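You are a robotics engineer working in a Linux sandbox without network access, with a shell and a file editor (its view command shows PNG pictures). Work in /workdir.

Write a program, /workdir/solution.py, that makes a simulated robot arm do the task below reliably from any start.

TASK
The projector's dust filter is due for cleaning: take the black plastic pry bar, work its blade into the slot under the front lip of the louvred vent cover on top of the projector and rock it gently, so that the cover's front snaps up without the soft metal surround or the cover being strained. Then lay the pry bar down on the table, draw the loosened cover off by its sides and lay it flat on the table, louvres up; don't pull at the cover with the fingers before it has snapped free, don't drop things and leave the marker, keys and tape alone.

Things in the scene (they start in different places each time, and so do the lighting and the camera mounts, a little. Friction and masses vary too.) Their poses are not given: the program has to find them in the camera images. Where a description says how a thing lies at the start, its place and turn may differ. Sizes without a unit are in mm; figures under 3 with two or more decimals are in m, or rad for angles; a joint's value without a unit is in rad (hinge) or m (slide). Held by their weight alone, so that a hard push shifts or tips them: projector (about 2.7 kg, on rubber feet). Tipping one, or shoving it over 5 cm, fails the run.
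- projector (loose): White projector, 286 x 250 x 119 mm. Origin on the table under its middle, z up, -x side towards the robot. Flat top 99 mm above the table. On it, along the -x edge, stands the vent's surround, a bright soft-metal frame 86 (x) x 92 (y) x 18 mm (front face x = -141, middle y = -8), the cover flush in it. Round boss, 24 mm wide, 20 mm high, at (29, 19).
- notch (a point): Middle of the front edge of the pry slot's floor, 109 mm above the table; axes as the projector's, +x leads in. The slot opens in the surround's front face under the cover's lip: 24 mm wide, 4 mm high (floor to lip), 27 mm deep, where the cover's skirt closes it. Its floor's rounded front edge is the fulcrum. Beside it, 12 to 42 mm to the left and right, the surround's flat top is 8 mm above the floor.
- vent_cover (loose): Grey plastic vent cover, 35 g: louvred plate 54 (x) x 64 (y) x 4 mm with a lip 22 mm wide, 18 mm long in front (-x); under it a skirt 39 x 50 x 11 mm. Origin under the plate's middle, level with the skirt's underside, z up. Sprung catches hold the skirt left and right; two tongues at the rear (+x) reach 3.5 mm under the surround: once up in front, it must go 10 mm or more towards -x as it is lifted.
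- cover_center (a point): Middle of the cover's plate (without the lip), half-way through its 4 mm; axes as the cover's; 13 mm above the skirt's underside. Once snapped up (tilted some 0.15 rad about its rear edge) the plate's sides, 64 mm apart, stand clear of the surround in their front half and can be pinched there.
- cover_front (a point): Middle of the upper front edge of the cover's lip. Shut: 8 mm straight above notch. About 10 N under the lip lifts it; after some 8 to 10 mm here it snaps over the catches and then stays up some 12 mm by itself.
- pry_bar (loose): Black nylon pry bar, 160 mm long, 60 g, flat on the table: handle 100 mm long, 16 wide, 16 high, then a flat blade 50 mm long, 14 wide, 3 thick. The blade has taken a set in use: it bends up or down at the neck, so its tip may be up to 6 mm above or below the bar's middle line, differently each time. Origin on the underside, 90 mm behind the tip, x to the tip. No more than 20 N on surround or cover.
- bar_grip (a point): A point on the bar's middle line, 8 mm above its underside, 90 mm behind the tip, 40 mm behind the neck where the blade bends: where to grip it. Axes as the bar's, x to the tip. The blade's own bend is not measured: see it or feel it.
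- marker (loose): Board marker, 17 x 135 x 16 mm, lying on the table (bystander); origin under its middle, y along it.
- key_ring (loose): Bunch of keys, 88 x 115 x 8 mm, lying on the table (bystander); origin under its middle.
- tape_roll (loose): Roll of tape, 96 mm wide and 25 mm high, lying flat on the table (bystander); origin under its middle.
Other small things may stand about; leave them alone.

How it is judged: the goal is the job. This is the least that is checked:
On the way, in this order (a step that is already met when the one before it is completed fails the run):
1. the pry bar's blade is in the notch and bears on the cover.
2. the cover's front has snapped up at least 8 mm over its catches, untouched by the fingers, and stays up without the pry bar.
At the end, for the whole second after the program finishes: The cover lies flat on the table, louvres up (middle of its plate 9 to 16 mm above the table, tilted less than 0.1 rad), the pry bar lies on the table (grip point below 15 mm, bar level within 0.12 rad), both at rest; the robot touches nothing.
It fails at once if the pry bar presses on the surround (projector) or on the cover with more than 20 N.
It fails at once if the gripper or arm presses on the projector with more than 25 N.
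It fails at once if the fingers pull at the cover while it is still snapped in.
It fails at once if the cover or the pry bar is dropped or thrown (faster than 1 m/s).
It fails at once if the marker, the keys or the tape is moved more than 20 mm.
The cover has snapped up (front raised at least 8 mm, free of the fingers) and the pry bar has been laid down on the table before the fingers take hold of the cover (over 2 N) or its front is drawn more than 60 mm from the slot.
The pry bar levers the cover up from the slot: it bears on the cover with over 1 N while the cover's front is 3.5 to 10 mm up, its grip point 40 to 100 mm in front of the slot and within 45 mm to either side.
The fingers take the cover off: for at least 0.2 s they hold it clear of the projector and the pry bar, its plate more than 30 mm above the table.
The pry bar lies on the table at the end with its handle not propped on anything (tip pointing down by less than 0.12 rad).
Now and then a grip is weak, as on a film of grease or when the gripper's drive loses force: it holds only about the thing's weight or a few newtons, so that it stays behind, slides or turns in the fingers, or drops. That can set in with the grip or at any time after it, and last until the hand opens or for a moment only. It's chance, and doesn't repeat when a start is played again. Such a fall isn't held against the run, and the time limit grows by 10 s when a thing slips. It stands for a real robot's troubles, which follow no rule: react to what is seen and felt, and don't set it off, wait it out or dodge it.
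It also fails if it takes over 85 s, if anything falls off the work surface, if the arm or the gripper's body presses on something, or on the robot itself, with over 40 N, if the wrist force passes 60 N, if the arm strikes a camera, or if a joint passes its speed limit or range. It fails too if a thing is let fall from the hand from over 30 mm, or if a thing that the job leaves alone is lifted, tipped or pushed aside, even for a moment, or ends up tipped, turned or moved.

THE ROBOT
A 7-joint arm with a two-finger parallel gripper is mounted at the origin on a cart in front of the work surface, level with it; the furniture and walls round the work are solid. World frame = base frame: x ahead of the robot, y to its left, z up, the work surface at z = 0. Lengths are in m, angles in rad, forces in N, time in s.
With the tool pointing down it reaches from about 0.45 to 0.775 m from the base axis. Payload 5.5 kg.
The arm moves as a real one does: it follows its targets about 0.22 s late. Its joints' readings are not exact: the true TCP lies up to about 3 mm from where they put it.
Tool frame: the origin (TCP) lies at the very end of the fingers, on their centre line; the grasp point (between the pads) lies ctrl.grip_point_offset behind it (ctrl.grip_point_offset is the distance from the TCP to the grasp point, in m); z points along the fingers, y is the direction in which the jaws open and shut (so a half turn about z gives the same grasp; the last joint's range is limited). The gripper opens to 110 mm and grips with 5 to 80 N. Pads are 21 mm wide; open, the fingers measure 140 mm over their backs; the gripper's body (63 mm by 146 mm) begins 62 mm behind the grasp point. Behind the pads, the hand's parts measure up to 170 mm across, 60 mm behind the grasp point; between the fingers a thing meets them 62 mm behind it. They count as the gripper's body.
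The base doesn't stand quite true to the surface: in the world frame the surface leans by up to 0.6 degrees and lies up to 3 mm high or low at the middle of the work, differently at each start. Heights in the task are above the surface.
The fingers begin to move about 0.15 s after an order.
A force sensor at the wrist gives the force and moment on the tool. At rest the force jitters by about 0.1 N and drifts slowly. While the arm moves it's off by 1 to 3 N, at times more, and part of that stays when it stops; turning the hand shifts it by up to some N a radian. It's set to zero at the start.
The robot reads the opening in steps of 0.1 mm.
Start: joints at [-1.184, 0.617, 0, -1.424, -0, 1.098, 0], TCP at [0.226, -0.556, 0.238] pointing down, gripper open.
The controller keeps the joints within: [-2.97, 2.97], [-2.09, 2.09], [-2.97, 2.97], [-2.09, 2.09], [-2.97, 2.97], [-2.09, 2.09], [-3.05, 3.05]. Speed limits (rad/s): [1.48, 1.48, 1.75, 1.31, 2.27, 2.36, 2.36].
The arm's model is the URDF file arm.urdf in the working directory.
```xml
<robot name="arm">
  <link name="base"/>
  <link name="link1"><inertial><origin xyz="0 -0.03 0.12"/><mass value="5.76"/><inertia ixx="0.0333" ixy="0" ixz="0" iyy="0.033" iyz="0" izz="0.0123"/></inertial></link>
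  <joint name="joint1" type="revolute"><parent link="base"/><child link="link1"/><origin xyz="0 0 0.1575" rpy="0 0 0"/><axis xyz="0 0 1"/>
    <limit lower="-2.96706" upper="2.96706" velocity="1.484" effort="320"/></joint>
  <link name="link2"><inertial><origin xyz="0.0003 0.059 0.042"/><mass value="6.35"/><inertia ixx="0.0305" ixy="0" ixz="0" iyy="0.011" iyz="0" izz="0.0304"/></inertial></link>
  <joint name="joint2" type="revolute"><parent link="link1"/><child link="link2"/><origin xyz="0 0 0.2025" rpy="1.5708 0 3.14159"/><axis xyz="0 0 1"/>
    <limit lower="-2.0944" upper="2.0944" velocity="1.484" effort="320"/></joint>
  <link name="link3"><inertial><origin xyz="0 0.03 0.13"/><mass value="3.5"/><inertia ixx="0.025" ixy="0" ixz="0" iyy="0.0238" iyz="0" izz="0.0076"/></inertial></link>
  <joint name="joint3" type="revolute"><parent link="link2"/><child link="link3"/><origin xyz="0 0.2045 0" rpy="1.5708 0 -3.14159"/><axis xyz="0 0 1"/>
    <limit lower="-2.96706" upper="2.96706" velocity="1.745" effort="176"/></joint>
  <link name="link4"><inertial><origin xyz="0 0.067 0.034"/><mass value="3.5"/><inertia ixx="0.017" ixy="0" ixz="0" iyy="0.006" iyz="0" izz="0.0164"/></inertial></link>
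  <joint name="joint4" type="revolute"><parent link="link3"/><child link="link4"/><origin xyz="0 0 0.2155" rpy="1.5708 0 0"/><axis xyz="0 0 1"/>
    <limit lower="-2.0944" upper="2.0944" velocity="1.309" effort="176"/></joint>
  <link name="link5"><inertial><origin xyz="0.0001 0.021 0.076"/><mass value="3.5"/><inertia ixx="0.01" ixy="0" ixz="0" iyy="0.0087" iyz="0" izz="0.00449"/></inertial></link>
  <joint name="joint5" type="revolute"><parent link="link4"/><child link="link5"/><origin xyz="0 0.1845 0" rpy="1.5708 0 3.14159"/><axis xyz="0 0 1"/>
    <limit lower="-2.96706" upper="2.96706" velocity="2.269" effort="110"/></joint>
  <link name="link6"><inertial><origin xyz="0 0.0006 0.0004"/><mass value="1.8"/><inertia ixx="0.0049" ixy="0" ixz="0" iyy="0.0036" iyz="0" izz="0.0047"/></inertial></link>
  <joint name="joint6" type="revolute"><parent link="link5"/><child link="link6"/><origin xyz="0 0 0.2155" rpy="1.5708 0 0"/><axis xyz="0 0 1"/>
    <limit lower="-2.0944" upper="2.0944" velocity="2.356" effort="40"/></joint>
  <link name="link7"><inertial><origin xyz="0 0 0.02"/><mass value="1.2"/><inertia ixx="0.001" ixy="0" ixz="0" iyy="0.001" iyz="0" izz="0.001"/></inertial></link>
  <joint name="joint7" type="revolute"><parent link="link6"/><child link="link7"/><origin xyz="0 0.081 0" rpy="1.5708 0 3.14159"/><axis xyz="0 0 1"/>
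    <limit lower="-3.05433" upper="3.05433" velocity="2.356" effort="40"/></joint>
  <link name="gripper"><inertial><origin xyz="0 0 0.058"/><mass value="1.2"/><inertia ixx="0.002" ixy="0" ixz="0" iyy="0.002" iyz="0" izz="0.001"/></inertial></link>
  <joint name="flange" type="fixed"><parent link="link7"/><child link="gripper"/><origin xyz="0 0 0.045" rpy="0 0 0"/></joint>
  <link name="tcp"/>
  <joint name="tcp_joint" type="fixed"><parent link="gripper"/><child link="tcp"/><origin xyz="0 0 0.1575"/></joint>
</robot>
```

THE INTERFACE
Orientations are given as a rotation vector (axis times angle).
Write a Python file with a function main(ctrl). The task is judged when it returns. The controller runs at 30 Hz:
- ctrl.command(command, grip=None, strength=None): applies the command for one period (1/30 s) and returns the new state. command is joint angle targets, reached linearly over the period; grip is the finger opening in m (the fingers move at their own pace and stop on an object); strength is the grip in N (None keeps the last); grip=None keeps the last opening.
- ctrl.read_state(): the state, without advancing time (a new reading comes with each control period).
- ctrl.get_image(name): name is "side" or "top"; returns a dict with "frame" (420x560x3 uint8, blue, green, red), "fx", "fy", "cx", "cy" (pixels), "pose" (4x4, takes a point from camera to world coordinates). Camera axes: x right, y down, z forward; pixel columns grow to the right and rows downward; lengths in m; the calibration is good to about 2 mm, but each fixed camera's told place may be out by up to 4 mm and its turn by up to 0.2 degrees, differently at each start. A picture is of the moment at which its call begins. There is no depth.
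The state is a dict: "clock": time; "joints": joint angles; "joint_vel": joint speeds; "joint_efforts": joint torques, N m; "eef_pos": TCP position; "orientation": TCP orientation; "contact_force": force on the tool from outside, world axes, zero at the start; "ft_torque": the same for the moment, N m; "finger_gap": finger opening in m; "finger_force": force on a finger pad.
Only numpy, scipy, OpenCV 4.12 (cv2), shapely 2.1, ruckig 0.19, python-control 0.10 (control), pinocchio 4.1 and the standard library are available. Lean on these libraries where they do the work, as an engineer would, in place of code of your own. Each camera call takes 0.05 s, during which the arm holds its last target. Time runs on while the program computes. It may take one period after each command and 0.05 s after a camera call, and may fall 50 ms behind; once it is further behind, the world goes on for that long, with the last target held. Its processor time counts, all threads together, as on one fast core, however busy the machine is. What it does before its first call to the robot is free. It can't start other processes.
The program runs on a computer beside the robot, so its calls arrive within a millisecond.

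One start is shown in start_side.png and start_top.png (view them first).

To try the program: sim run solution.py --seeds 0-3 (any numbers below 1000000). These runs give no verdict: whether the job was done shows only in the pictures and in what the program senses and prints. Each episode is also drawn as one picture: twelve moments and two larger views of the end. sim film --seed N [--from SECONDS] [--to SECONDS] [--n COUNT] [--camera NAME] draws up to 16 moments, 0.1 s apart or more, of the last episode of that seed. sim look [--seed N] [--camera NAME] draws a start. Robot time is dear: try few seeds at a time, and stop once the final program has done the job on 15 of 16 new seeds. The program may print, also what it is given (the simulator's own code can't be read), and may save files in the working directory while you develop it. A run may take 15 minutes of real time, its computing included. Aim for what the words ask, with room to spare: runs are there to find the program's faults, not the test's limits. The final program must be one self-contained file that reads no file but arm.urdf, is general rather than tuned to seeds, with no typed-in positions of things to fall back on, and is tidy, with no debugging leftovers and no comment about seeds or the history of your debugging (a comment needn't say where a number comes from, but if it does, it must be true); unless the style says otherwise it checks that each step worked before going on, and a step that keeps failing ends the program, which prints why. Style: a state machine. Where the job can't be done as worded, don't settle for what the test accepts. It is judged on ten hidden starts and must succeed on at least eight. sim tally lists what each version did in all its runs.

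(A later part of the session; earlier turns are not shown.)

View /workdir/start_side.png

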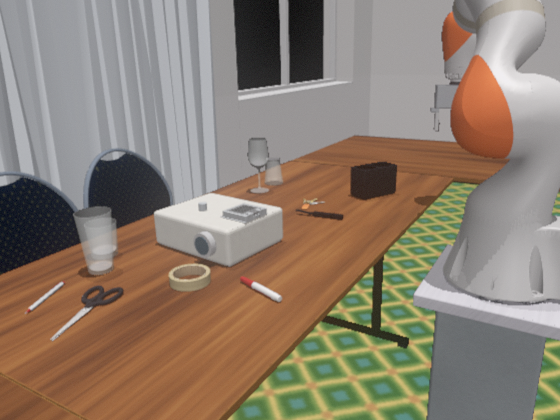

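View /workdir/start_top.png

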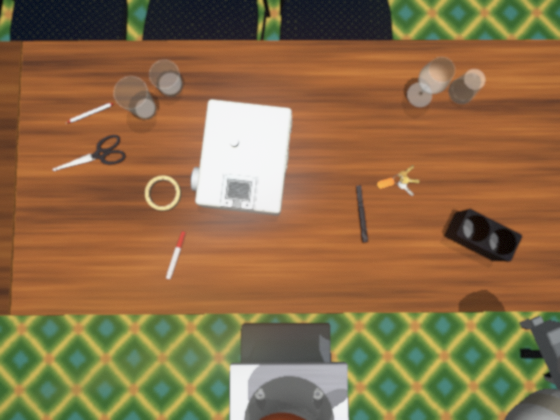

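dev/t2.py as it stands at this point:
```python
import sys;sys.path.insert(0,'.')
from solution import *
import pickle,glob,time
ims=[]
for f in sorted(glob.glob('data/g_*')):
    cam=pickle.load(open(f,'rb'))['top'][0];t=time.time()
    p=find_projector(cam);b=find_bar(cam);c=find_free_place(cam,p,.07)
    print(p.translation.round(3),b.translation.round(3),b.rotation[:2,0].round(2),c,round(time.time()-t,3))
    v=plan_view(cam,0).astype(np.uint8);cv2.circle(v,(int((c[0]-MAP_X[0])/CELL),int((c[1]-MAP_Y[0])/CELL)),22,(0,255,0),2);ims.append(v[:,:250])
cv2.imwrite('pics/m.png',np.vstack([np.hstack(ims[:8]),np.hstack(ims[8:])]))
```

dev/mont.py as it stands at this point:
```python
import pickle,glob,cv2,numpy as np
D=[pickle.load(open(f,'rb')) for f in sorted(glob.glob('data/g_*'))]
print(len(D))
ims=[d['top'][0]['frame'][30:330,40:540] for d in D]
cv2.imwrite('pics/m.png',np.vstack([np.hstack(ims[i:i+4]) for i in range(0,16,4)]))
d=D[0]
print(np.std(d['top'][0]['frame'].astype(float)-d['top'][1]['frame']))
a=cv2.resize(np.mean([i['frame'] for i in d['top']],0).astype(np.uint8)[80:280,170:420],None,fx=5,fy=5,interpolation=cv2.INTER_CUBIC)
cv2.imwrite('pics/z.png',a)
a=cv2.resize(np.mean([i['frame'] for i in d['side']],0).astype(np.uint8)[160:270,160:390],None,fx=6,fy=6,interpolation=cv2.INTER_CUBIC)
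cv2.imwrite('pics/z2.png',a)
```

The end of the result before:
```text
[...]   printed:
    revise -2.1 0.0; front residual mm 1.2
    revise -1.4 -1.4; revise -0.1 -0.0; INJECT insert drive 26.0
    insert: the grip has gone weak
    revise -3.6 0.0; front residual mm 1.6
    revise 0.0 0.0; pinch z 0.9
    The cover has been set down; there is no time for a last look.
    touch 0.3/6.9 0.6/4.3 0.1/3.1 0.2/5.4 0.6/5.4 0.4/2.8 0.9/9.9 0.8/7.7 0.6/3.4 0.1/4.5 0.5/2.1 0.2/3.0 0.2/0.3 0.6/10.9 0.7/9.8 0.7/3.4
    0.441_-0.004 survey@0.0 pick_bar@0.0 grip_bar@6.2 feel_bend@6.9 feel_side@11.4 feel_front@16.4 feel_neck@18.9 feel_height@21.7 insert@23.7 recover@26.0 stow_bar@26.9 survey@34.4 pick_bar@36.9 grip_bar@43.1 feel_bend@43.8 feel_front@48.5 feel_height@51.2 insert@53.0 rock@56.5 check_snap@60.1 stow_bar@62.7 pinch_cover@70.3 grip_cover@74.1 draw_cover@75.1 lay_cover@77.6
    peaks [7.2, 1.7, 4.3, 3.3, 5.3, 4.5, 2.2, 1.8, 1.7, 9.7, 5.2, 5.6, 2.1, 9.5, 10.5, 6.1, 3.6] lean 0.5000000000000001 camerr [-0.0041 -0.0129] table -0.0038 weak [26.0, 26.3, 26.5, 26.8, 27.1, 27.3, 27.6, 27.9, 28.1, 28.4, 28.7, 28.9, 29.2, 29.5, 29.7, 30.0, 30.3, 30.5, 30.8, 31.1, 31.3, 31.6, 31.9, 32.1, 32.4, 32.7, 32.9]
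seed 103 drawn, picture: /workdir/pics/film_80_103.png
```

```bash
cd /workdir; awk 'length>120' solution.py; python3 -m pyflakes solution.py 2>/dev/null; sim run solution.py --seeds 400-415 | grep -v "drawn\|printed" | sed 's/peaks (.*limit)://'
python3 - <<'E'
import glob,cv2,numpy as np
fs=[sorted(glob.glob('pics/film_*_%d.png'%s))[-1] for s in range(400,416)]
r=[cv2.imread(f)[760:1030,100:560] for f in fs]
cv2.imwrite('pics/m.png',np.vstack([np.hstack(r[i:i+4]) for i in range(0,16,4)]))
r=[]
for f in fs:
    im=cv2.imread(f);a=cv2.resize(im[:225,:300],(600,450));b=im[675:1125,600:1200]
    r.append(np.vstack([a[170:370,120:520],b[170:370,120:520]]))
cv2.imwrite('pics/z.png',np.vstack([np.hstack(r[i:i+4]) for i in range(0,16,4)]))
E
```

View /workdir/pics/m.png

View /workdir/pics/z.png

```text
seed 400: ran (58.57 s)
   {'wrist_N': 11.22, 'joint_speed': 0.7}
    Done: the cover and the pry bar lie on the table.
seed 401: ran (56.43 s)
   {'wrist_N': 9.36, 'joint_speed': 0.7}
    Done: the cover and the pry bar lie on the table.
seed 402: ran (58.9 s)
   {'wrist_N': 11.6, 'joint_speed': 0.69}
    feel_bend: the grip has gone weak
    Done: the cover and the pry bar lie on the table.
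seed 403: ran (56.07 s)
   {'wrist_N': 9.04, 'joint_speed': 0.7}
    Done: the cover and the pry bar lie on the table.
seed 404: ran (58.87 s)
   {'wrist_N': 11.03, 'joint_speed': 0.7}
    feel_bend: the grip has gone weak
    Done: the cover and the pry bar lie on the table.
seed 405: ran (54.97 s)
   {'wrist_N': 12.78, 'joint_speed': 0.69}
    Done: the cover and the pry bar lie on the table.
seed 406: ran (58.33 s)
   {'wrist_N': 8.89, 'joint_speed': 0.7}
    Done: the cover and the pry bar lie on the table.
seed 407: ran (55.97 s)
   {'wrist_N': 7.2, 'joint_speed': 0.66}
    Done: the cover and the pry bar lie on the table.
seed 408: ran (57.27 s)
   {'wrist_N': 7.81, 'joint_speed': 0.68}
    Done: the cover and the pry bar lie on the table.
seed 409: ran (100.53 s)
   {'wrist_N': 14.5, 'joint_speed': 0.7}
    feel_bend: the grip has gone weak
    feel_side: the grip has gone weak
    The cover has been set down; there is no time for a last look.
seed 410: ran (57.57 s)
   {'wrist_N': 10.67, 'joint_speed': 0.7}
    Done: the cover and the pry bar lie on the table.
seed 411: ran (56.83 s)
   {'wrist_N': 11.69, 'joint_speed': 0.7}
    Done: the cover and the pry bar lie on the table.
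seed 412: ran (60.17 s)
   {'wrist_N': 11.79, 'joint_speed': 0.7}
    feel_bend: the grip has gone weak
    Done: the cover and the pry bar lie on the table.
seed 413: ran (58.33 s)
   {'wrist_N': 10.85, 'joint_speed': 0.7}
    draw_cover: the grip has gone weak
    Done: the cover and the pry bar lie on the table.
seed 414: ran (56.2 s)
   {'wrist_N': 7.11, 'joint_speed': 0.7}
    Done: the cover and the pry bar lie on the table.
seed 415: ran (56.23 s)
   {'wrist_N': 11.22, 'joint_speed': 0.66}
    Done: the cover and the pry bar lie on the table.
16 run
```

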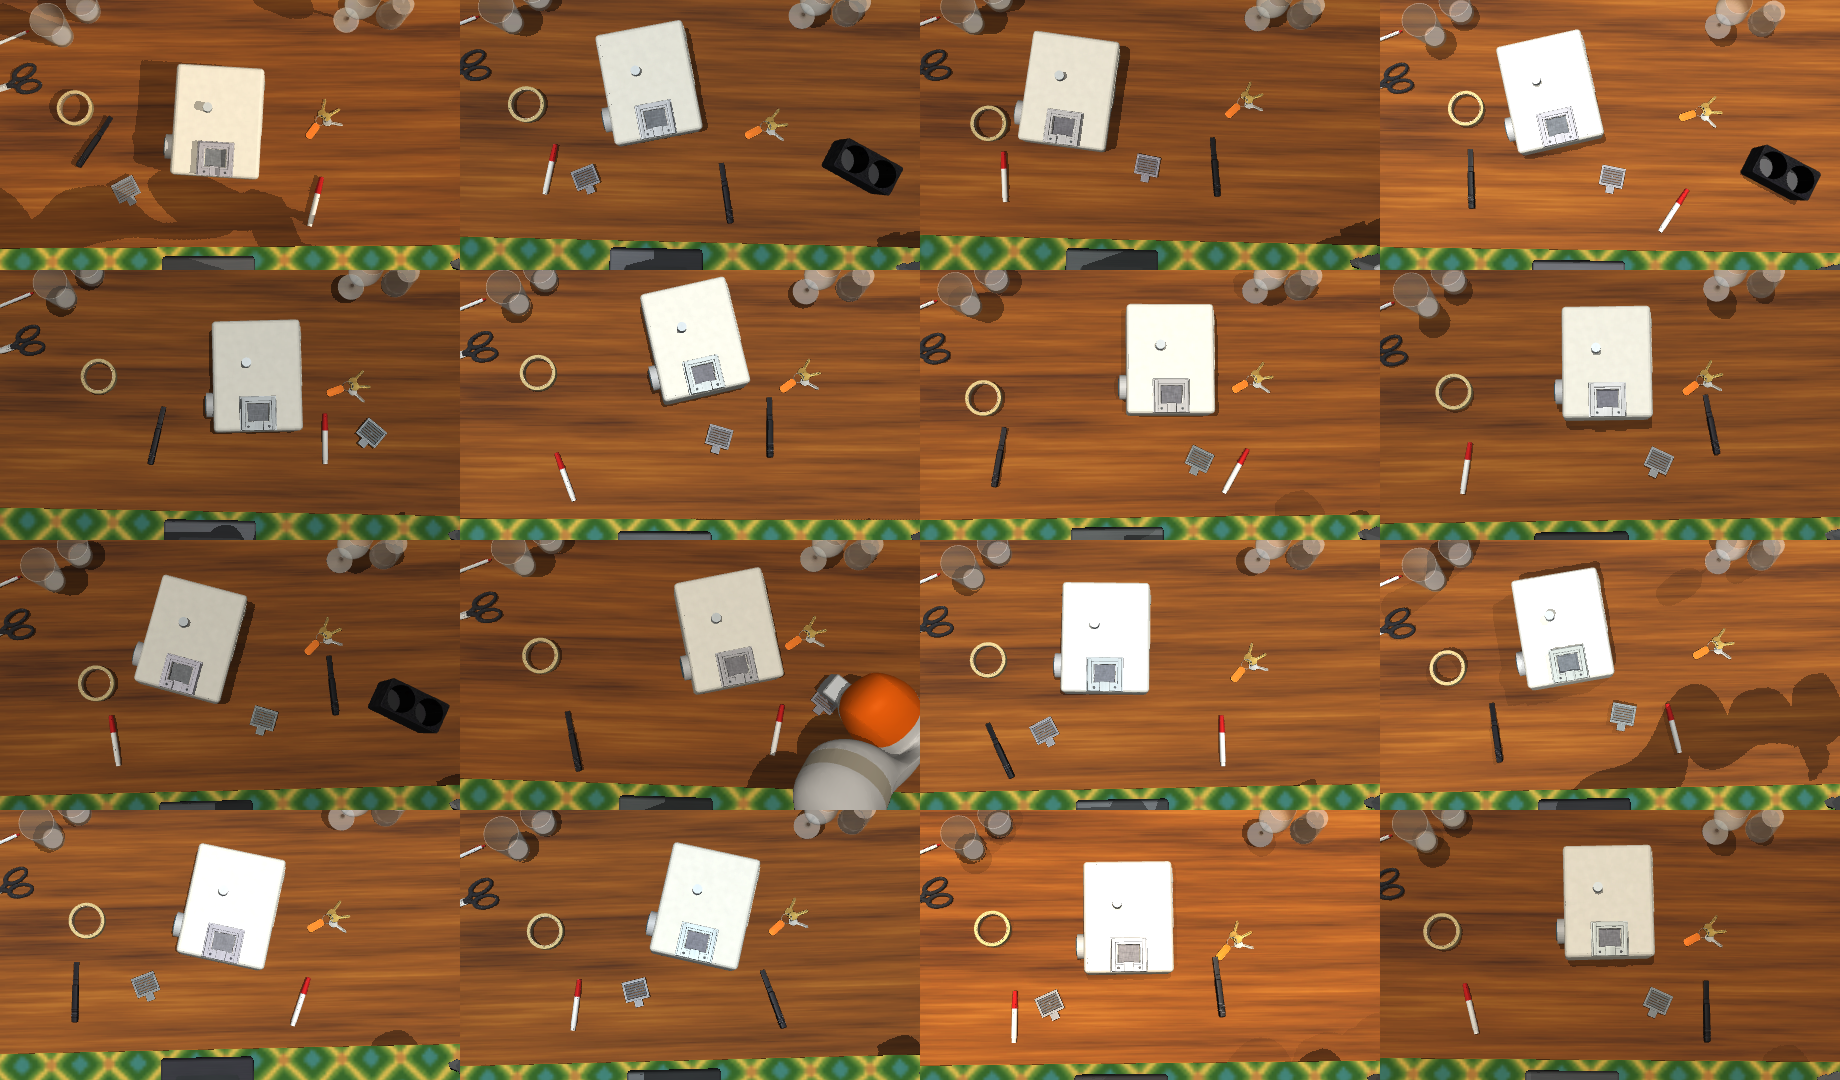

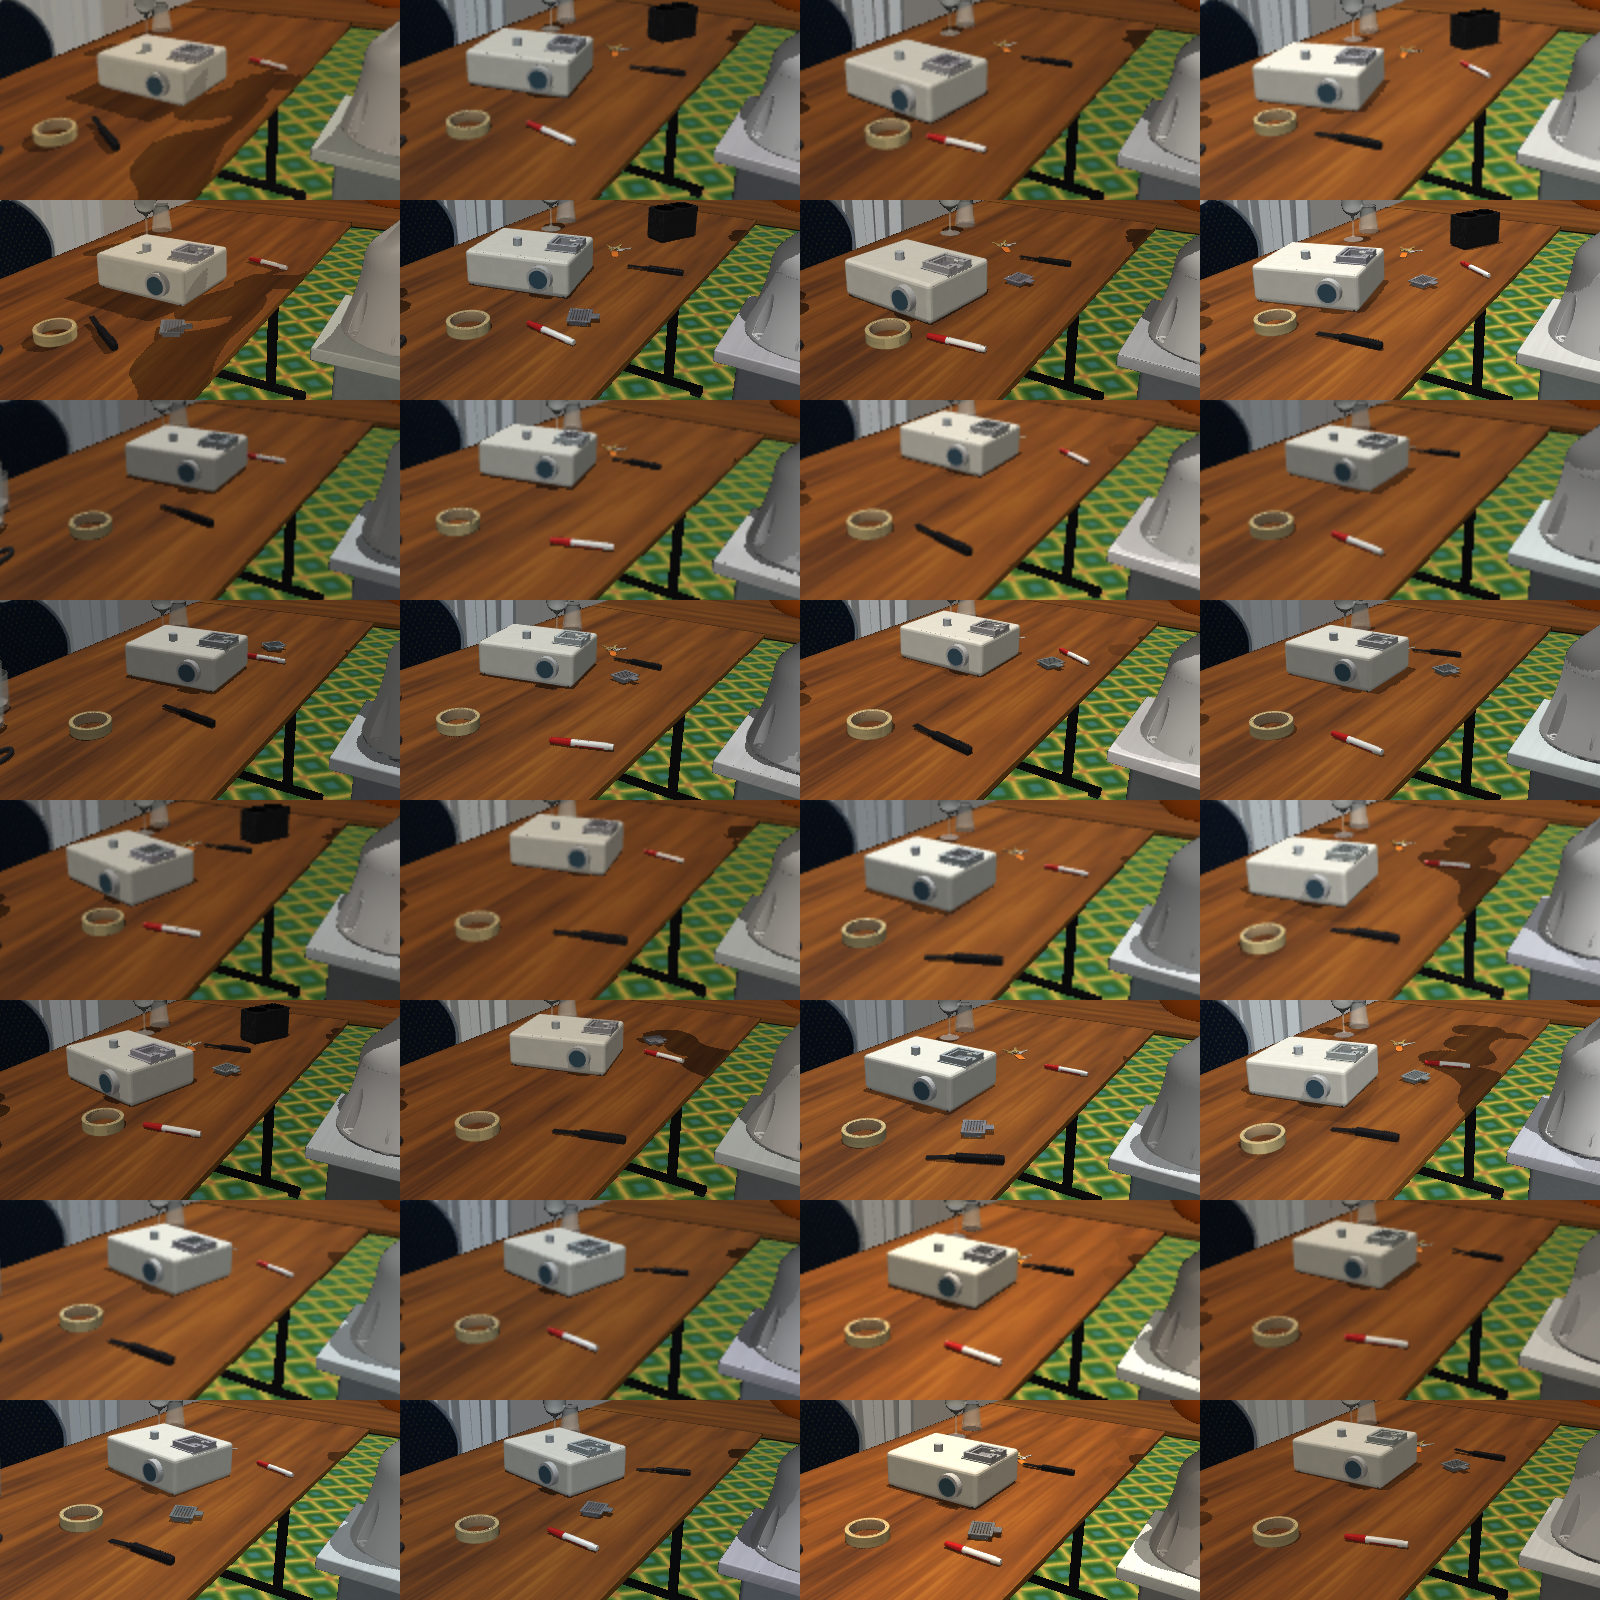

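```bash
cd /workdir; for s in 414 407; do sim film --seed $s --from 0 --to 56 --n 2 --camera top; done; sim film --seed 409 --from 0 --to 48 --n 16 --camera side; ls -t pics | head -3
```

```text
picture: /workdir/pics/part_4_414.png
picture: /workdir/pics/part_5_407.png
picture: /workdir/pics/part_6_409.png
part_6_409.png
part_5_407.png
part_4_414.png
```

```bash
cd /workdir; python3 - <<'E'
import cv2,numpy as np
r=[]
for f in('pics/part_4_414.png','pics/part_5_407.png'):
    im=cv2.imread(f);print(im.shape);h,w=im.shape[:2];W=int(h*4/3);k=h/450
    r.append(np.hstack([cv2.resize(im[int(170*k):int(310*k),o+int(360*k):o+int(480*k)],(600,700),interpolation=cv2.INTER_CUBIC) for o in(0,W)]))
cv2.imwrite('pics/z.png',np.vstack(r))
E
```

View /workdir/pics/z.png

```text
(450, 1200, 3)
(450, 1200, 3)
```

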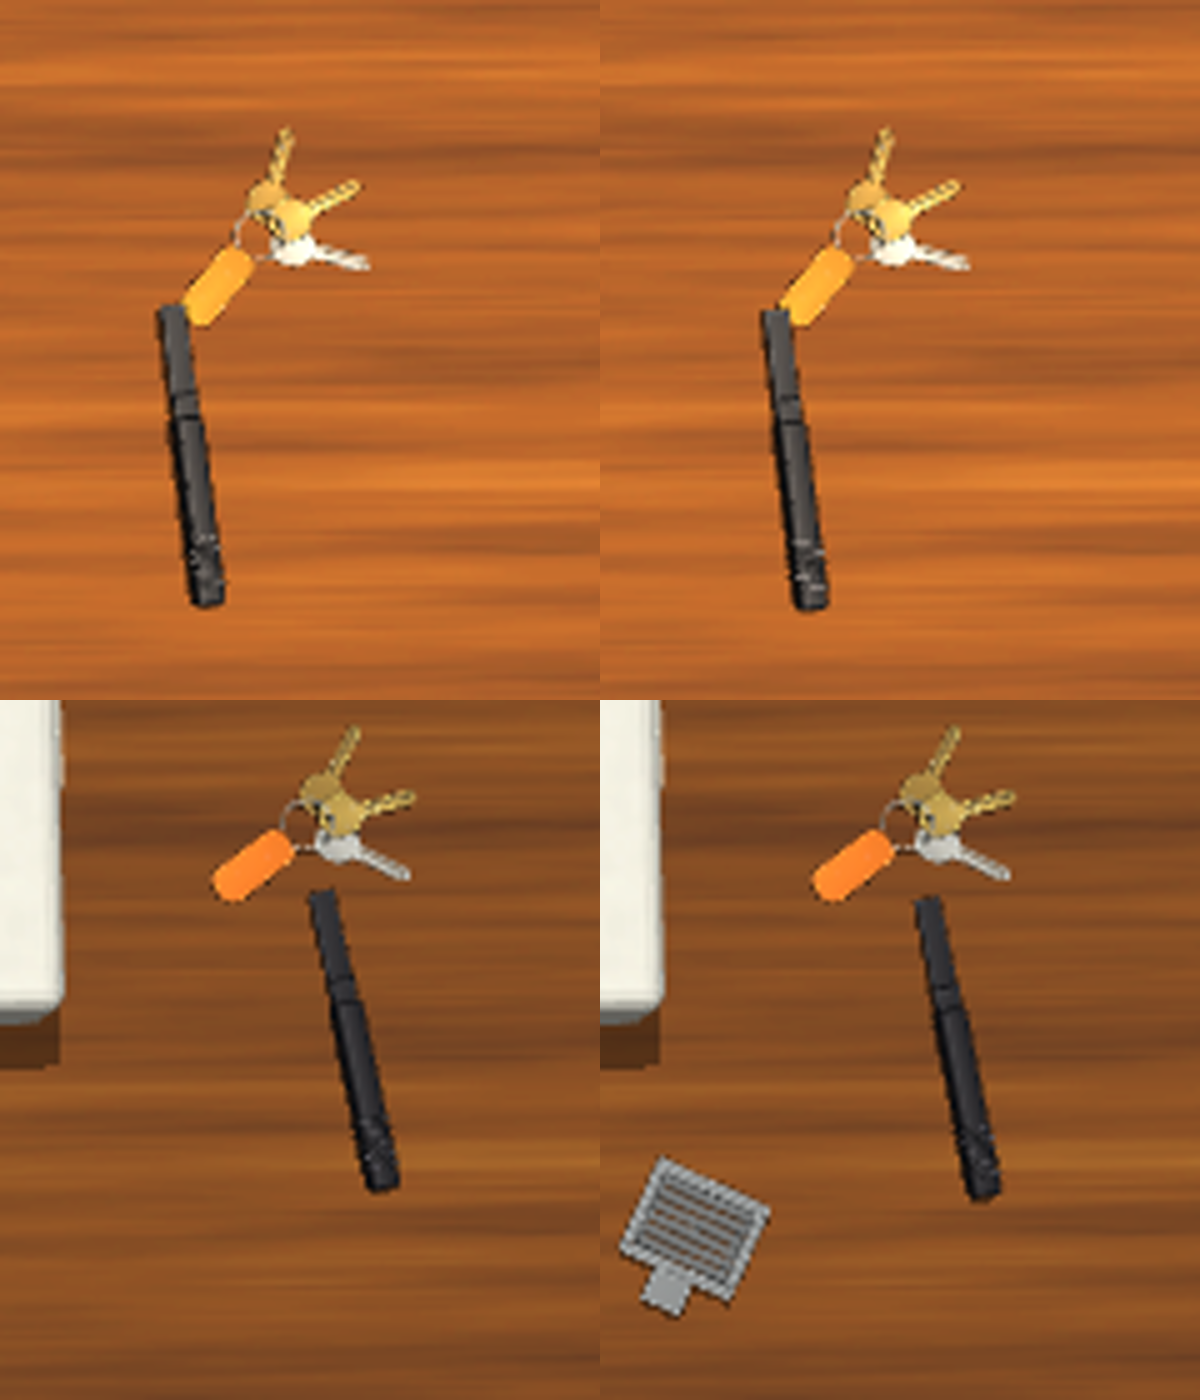

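View /workdir/pics/part_6_409.png

```bash
cd /workdir; rm -f A.txt B.txt C.txt D.txt; sim tally | tail -30; grep -n "open(\|import\|print(" solution.py
```

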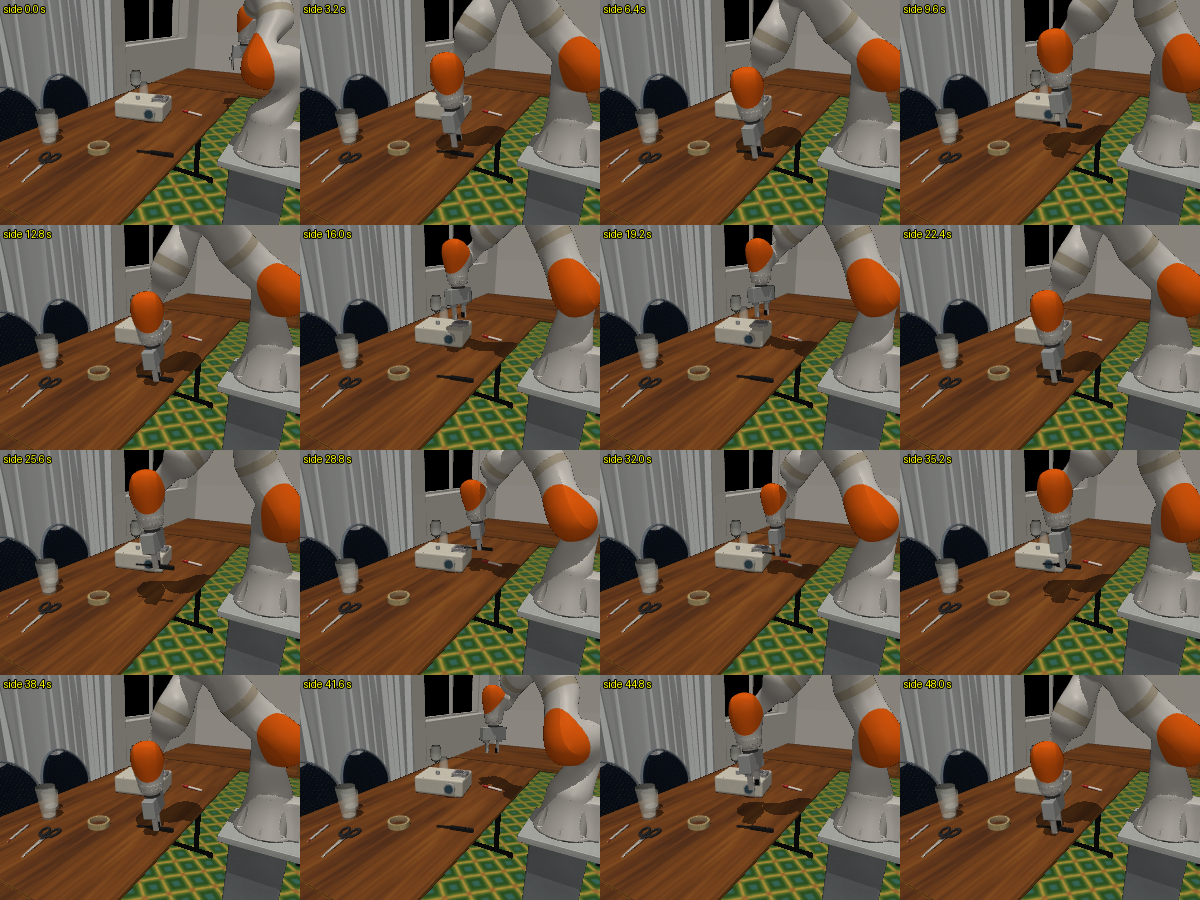

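```text
versions 1-18: 44 runs
version 19, dev/i_D.py: 1 runs, on seeds 17; peak wrist force 14 N, highest fall 0 mm, largest shift of a thing to be left alone 0 mm
version 20, dev/i_B.py: 1 runs, on seeds 15; peak wrist force 19 N, highest fall 42 mm, largest shift of a thing to be left alone 0 mm
version 21, dev/i_C.py: 1 runs, on seeds 16; peak wrist force 14 N, highest fall 76 mm, largest shift of a thing to be left alone 0 mm
version 22, dev/i_A.py: 1 runs, on seeds 10; peak wrist force 15 N, highest fall 0 mm, largest shift of a thing to be left alone 0 mm
version 23, solution.py: 8 runs, on seeds 200-207; peak wrist force 24 N, highest fall 0 mm, largest shift of a thing to be left alone 0 mm
version 24, dev/h.py: 4 runs, on seeds 204-205,306,310; peak wrist force 24 N, highest fall 0 mm, largest shift of a thing to be left alone 0 mm
version 25, solution.py: 16 runs, on seeds 300-315; peak wrist force 44 N, highest fall 0 mm, largest shift of a thing to be left alone 0 mm
version 26, dev/i_A.py: 1 runs, on seeds 310; peak wrist force 12 N, highest fall 0 mm, largest shift of a thing to be left alone 0 mm
version 27, dev/h.py: 1 runs, on seeds 306; peak wrist force 8 N, highest fall 0 mm, largest shift of a thing to be left alone 0 mm
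version 28, dev/i_B.py: 1 runs, on seeds 310; peak wrist force 25 N, highest fall 0 mm, largest shift of a thing to be left alone 0 mm
version 29, dev/i_C.py: 1 runs, on seeds 103; peak wrist force 9 N, highest fall 0 mm, largest shift of a thing to be left alone 0 mm
version 30, solution.py as it stands: 16 runs, on seeds 400-415; peak wrist force 14 N, highest fall 0 mm, largest shift of a thing to be left alone 0 mm
10:from collections import Counter, deque
12:import cv2
13:import numpy as np
14:import pinocchio as pin
15:import ruckig
416:    def open(self, opening):
421:        self.open(self.opening)
495:                print(f"{state.__name__}: {fault}")
500:                    print(f"Giving up: {state.__name__} keeps failing.")
607:            print("Done: the cover and the pry bar lie on the table.")
612:        print("The cover fell on the table and is left there; which side is up has not been checked.")
618:        arm.open(BAR_OPENING)
783:        arm.open(COVER_OPENING)
833:        arm.open(FETCH_OPENING)
851:            print("The cover has been set down; there is no time for a last look.")
```

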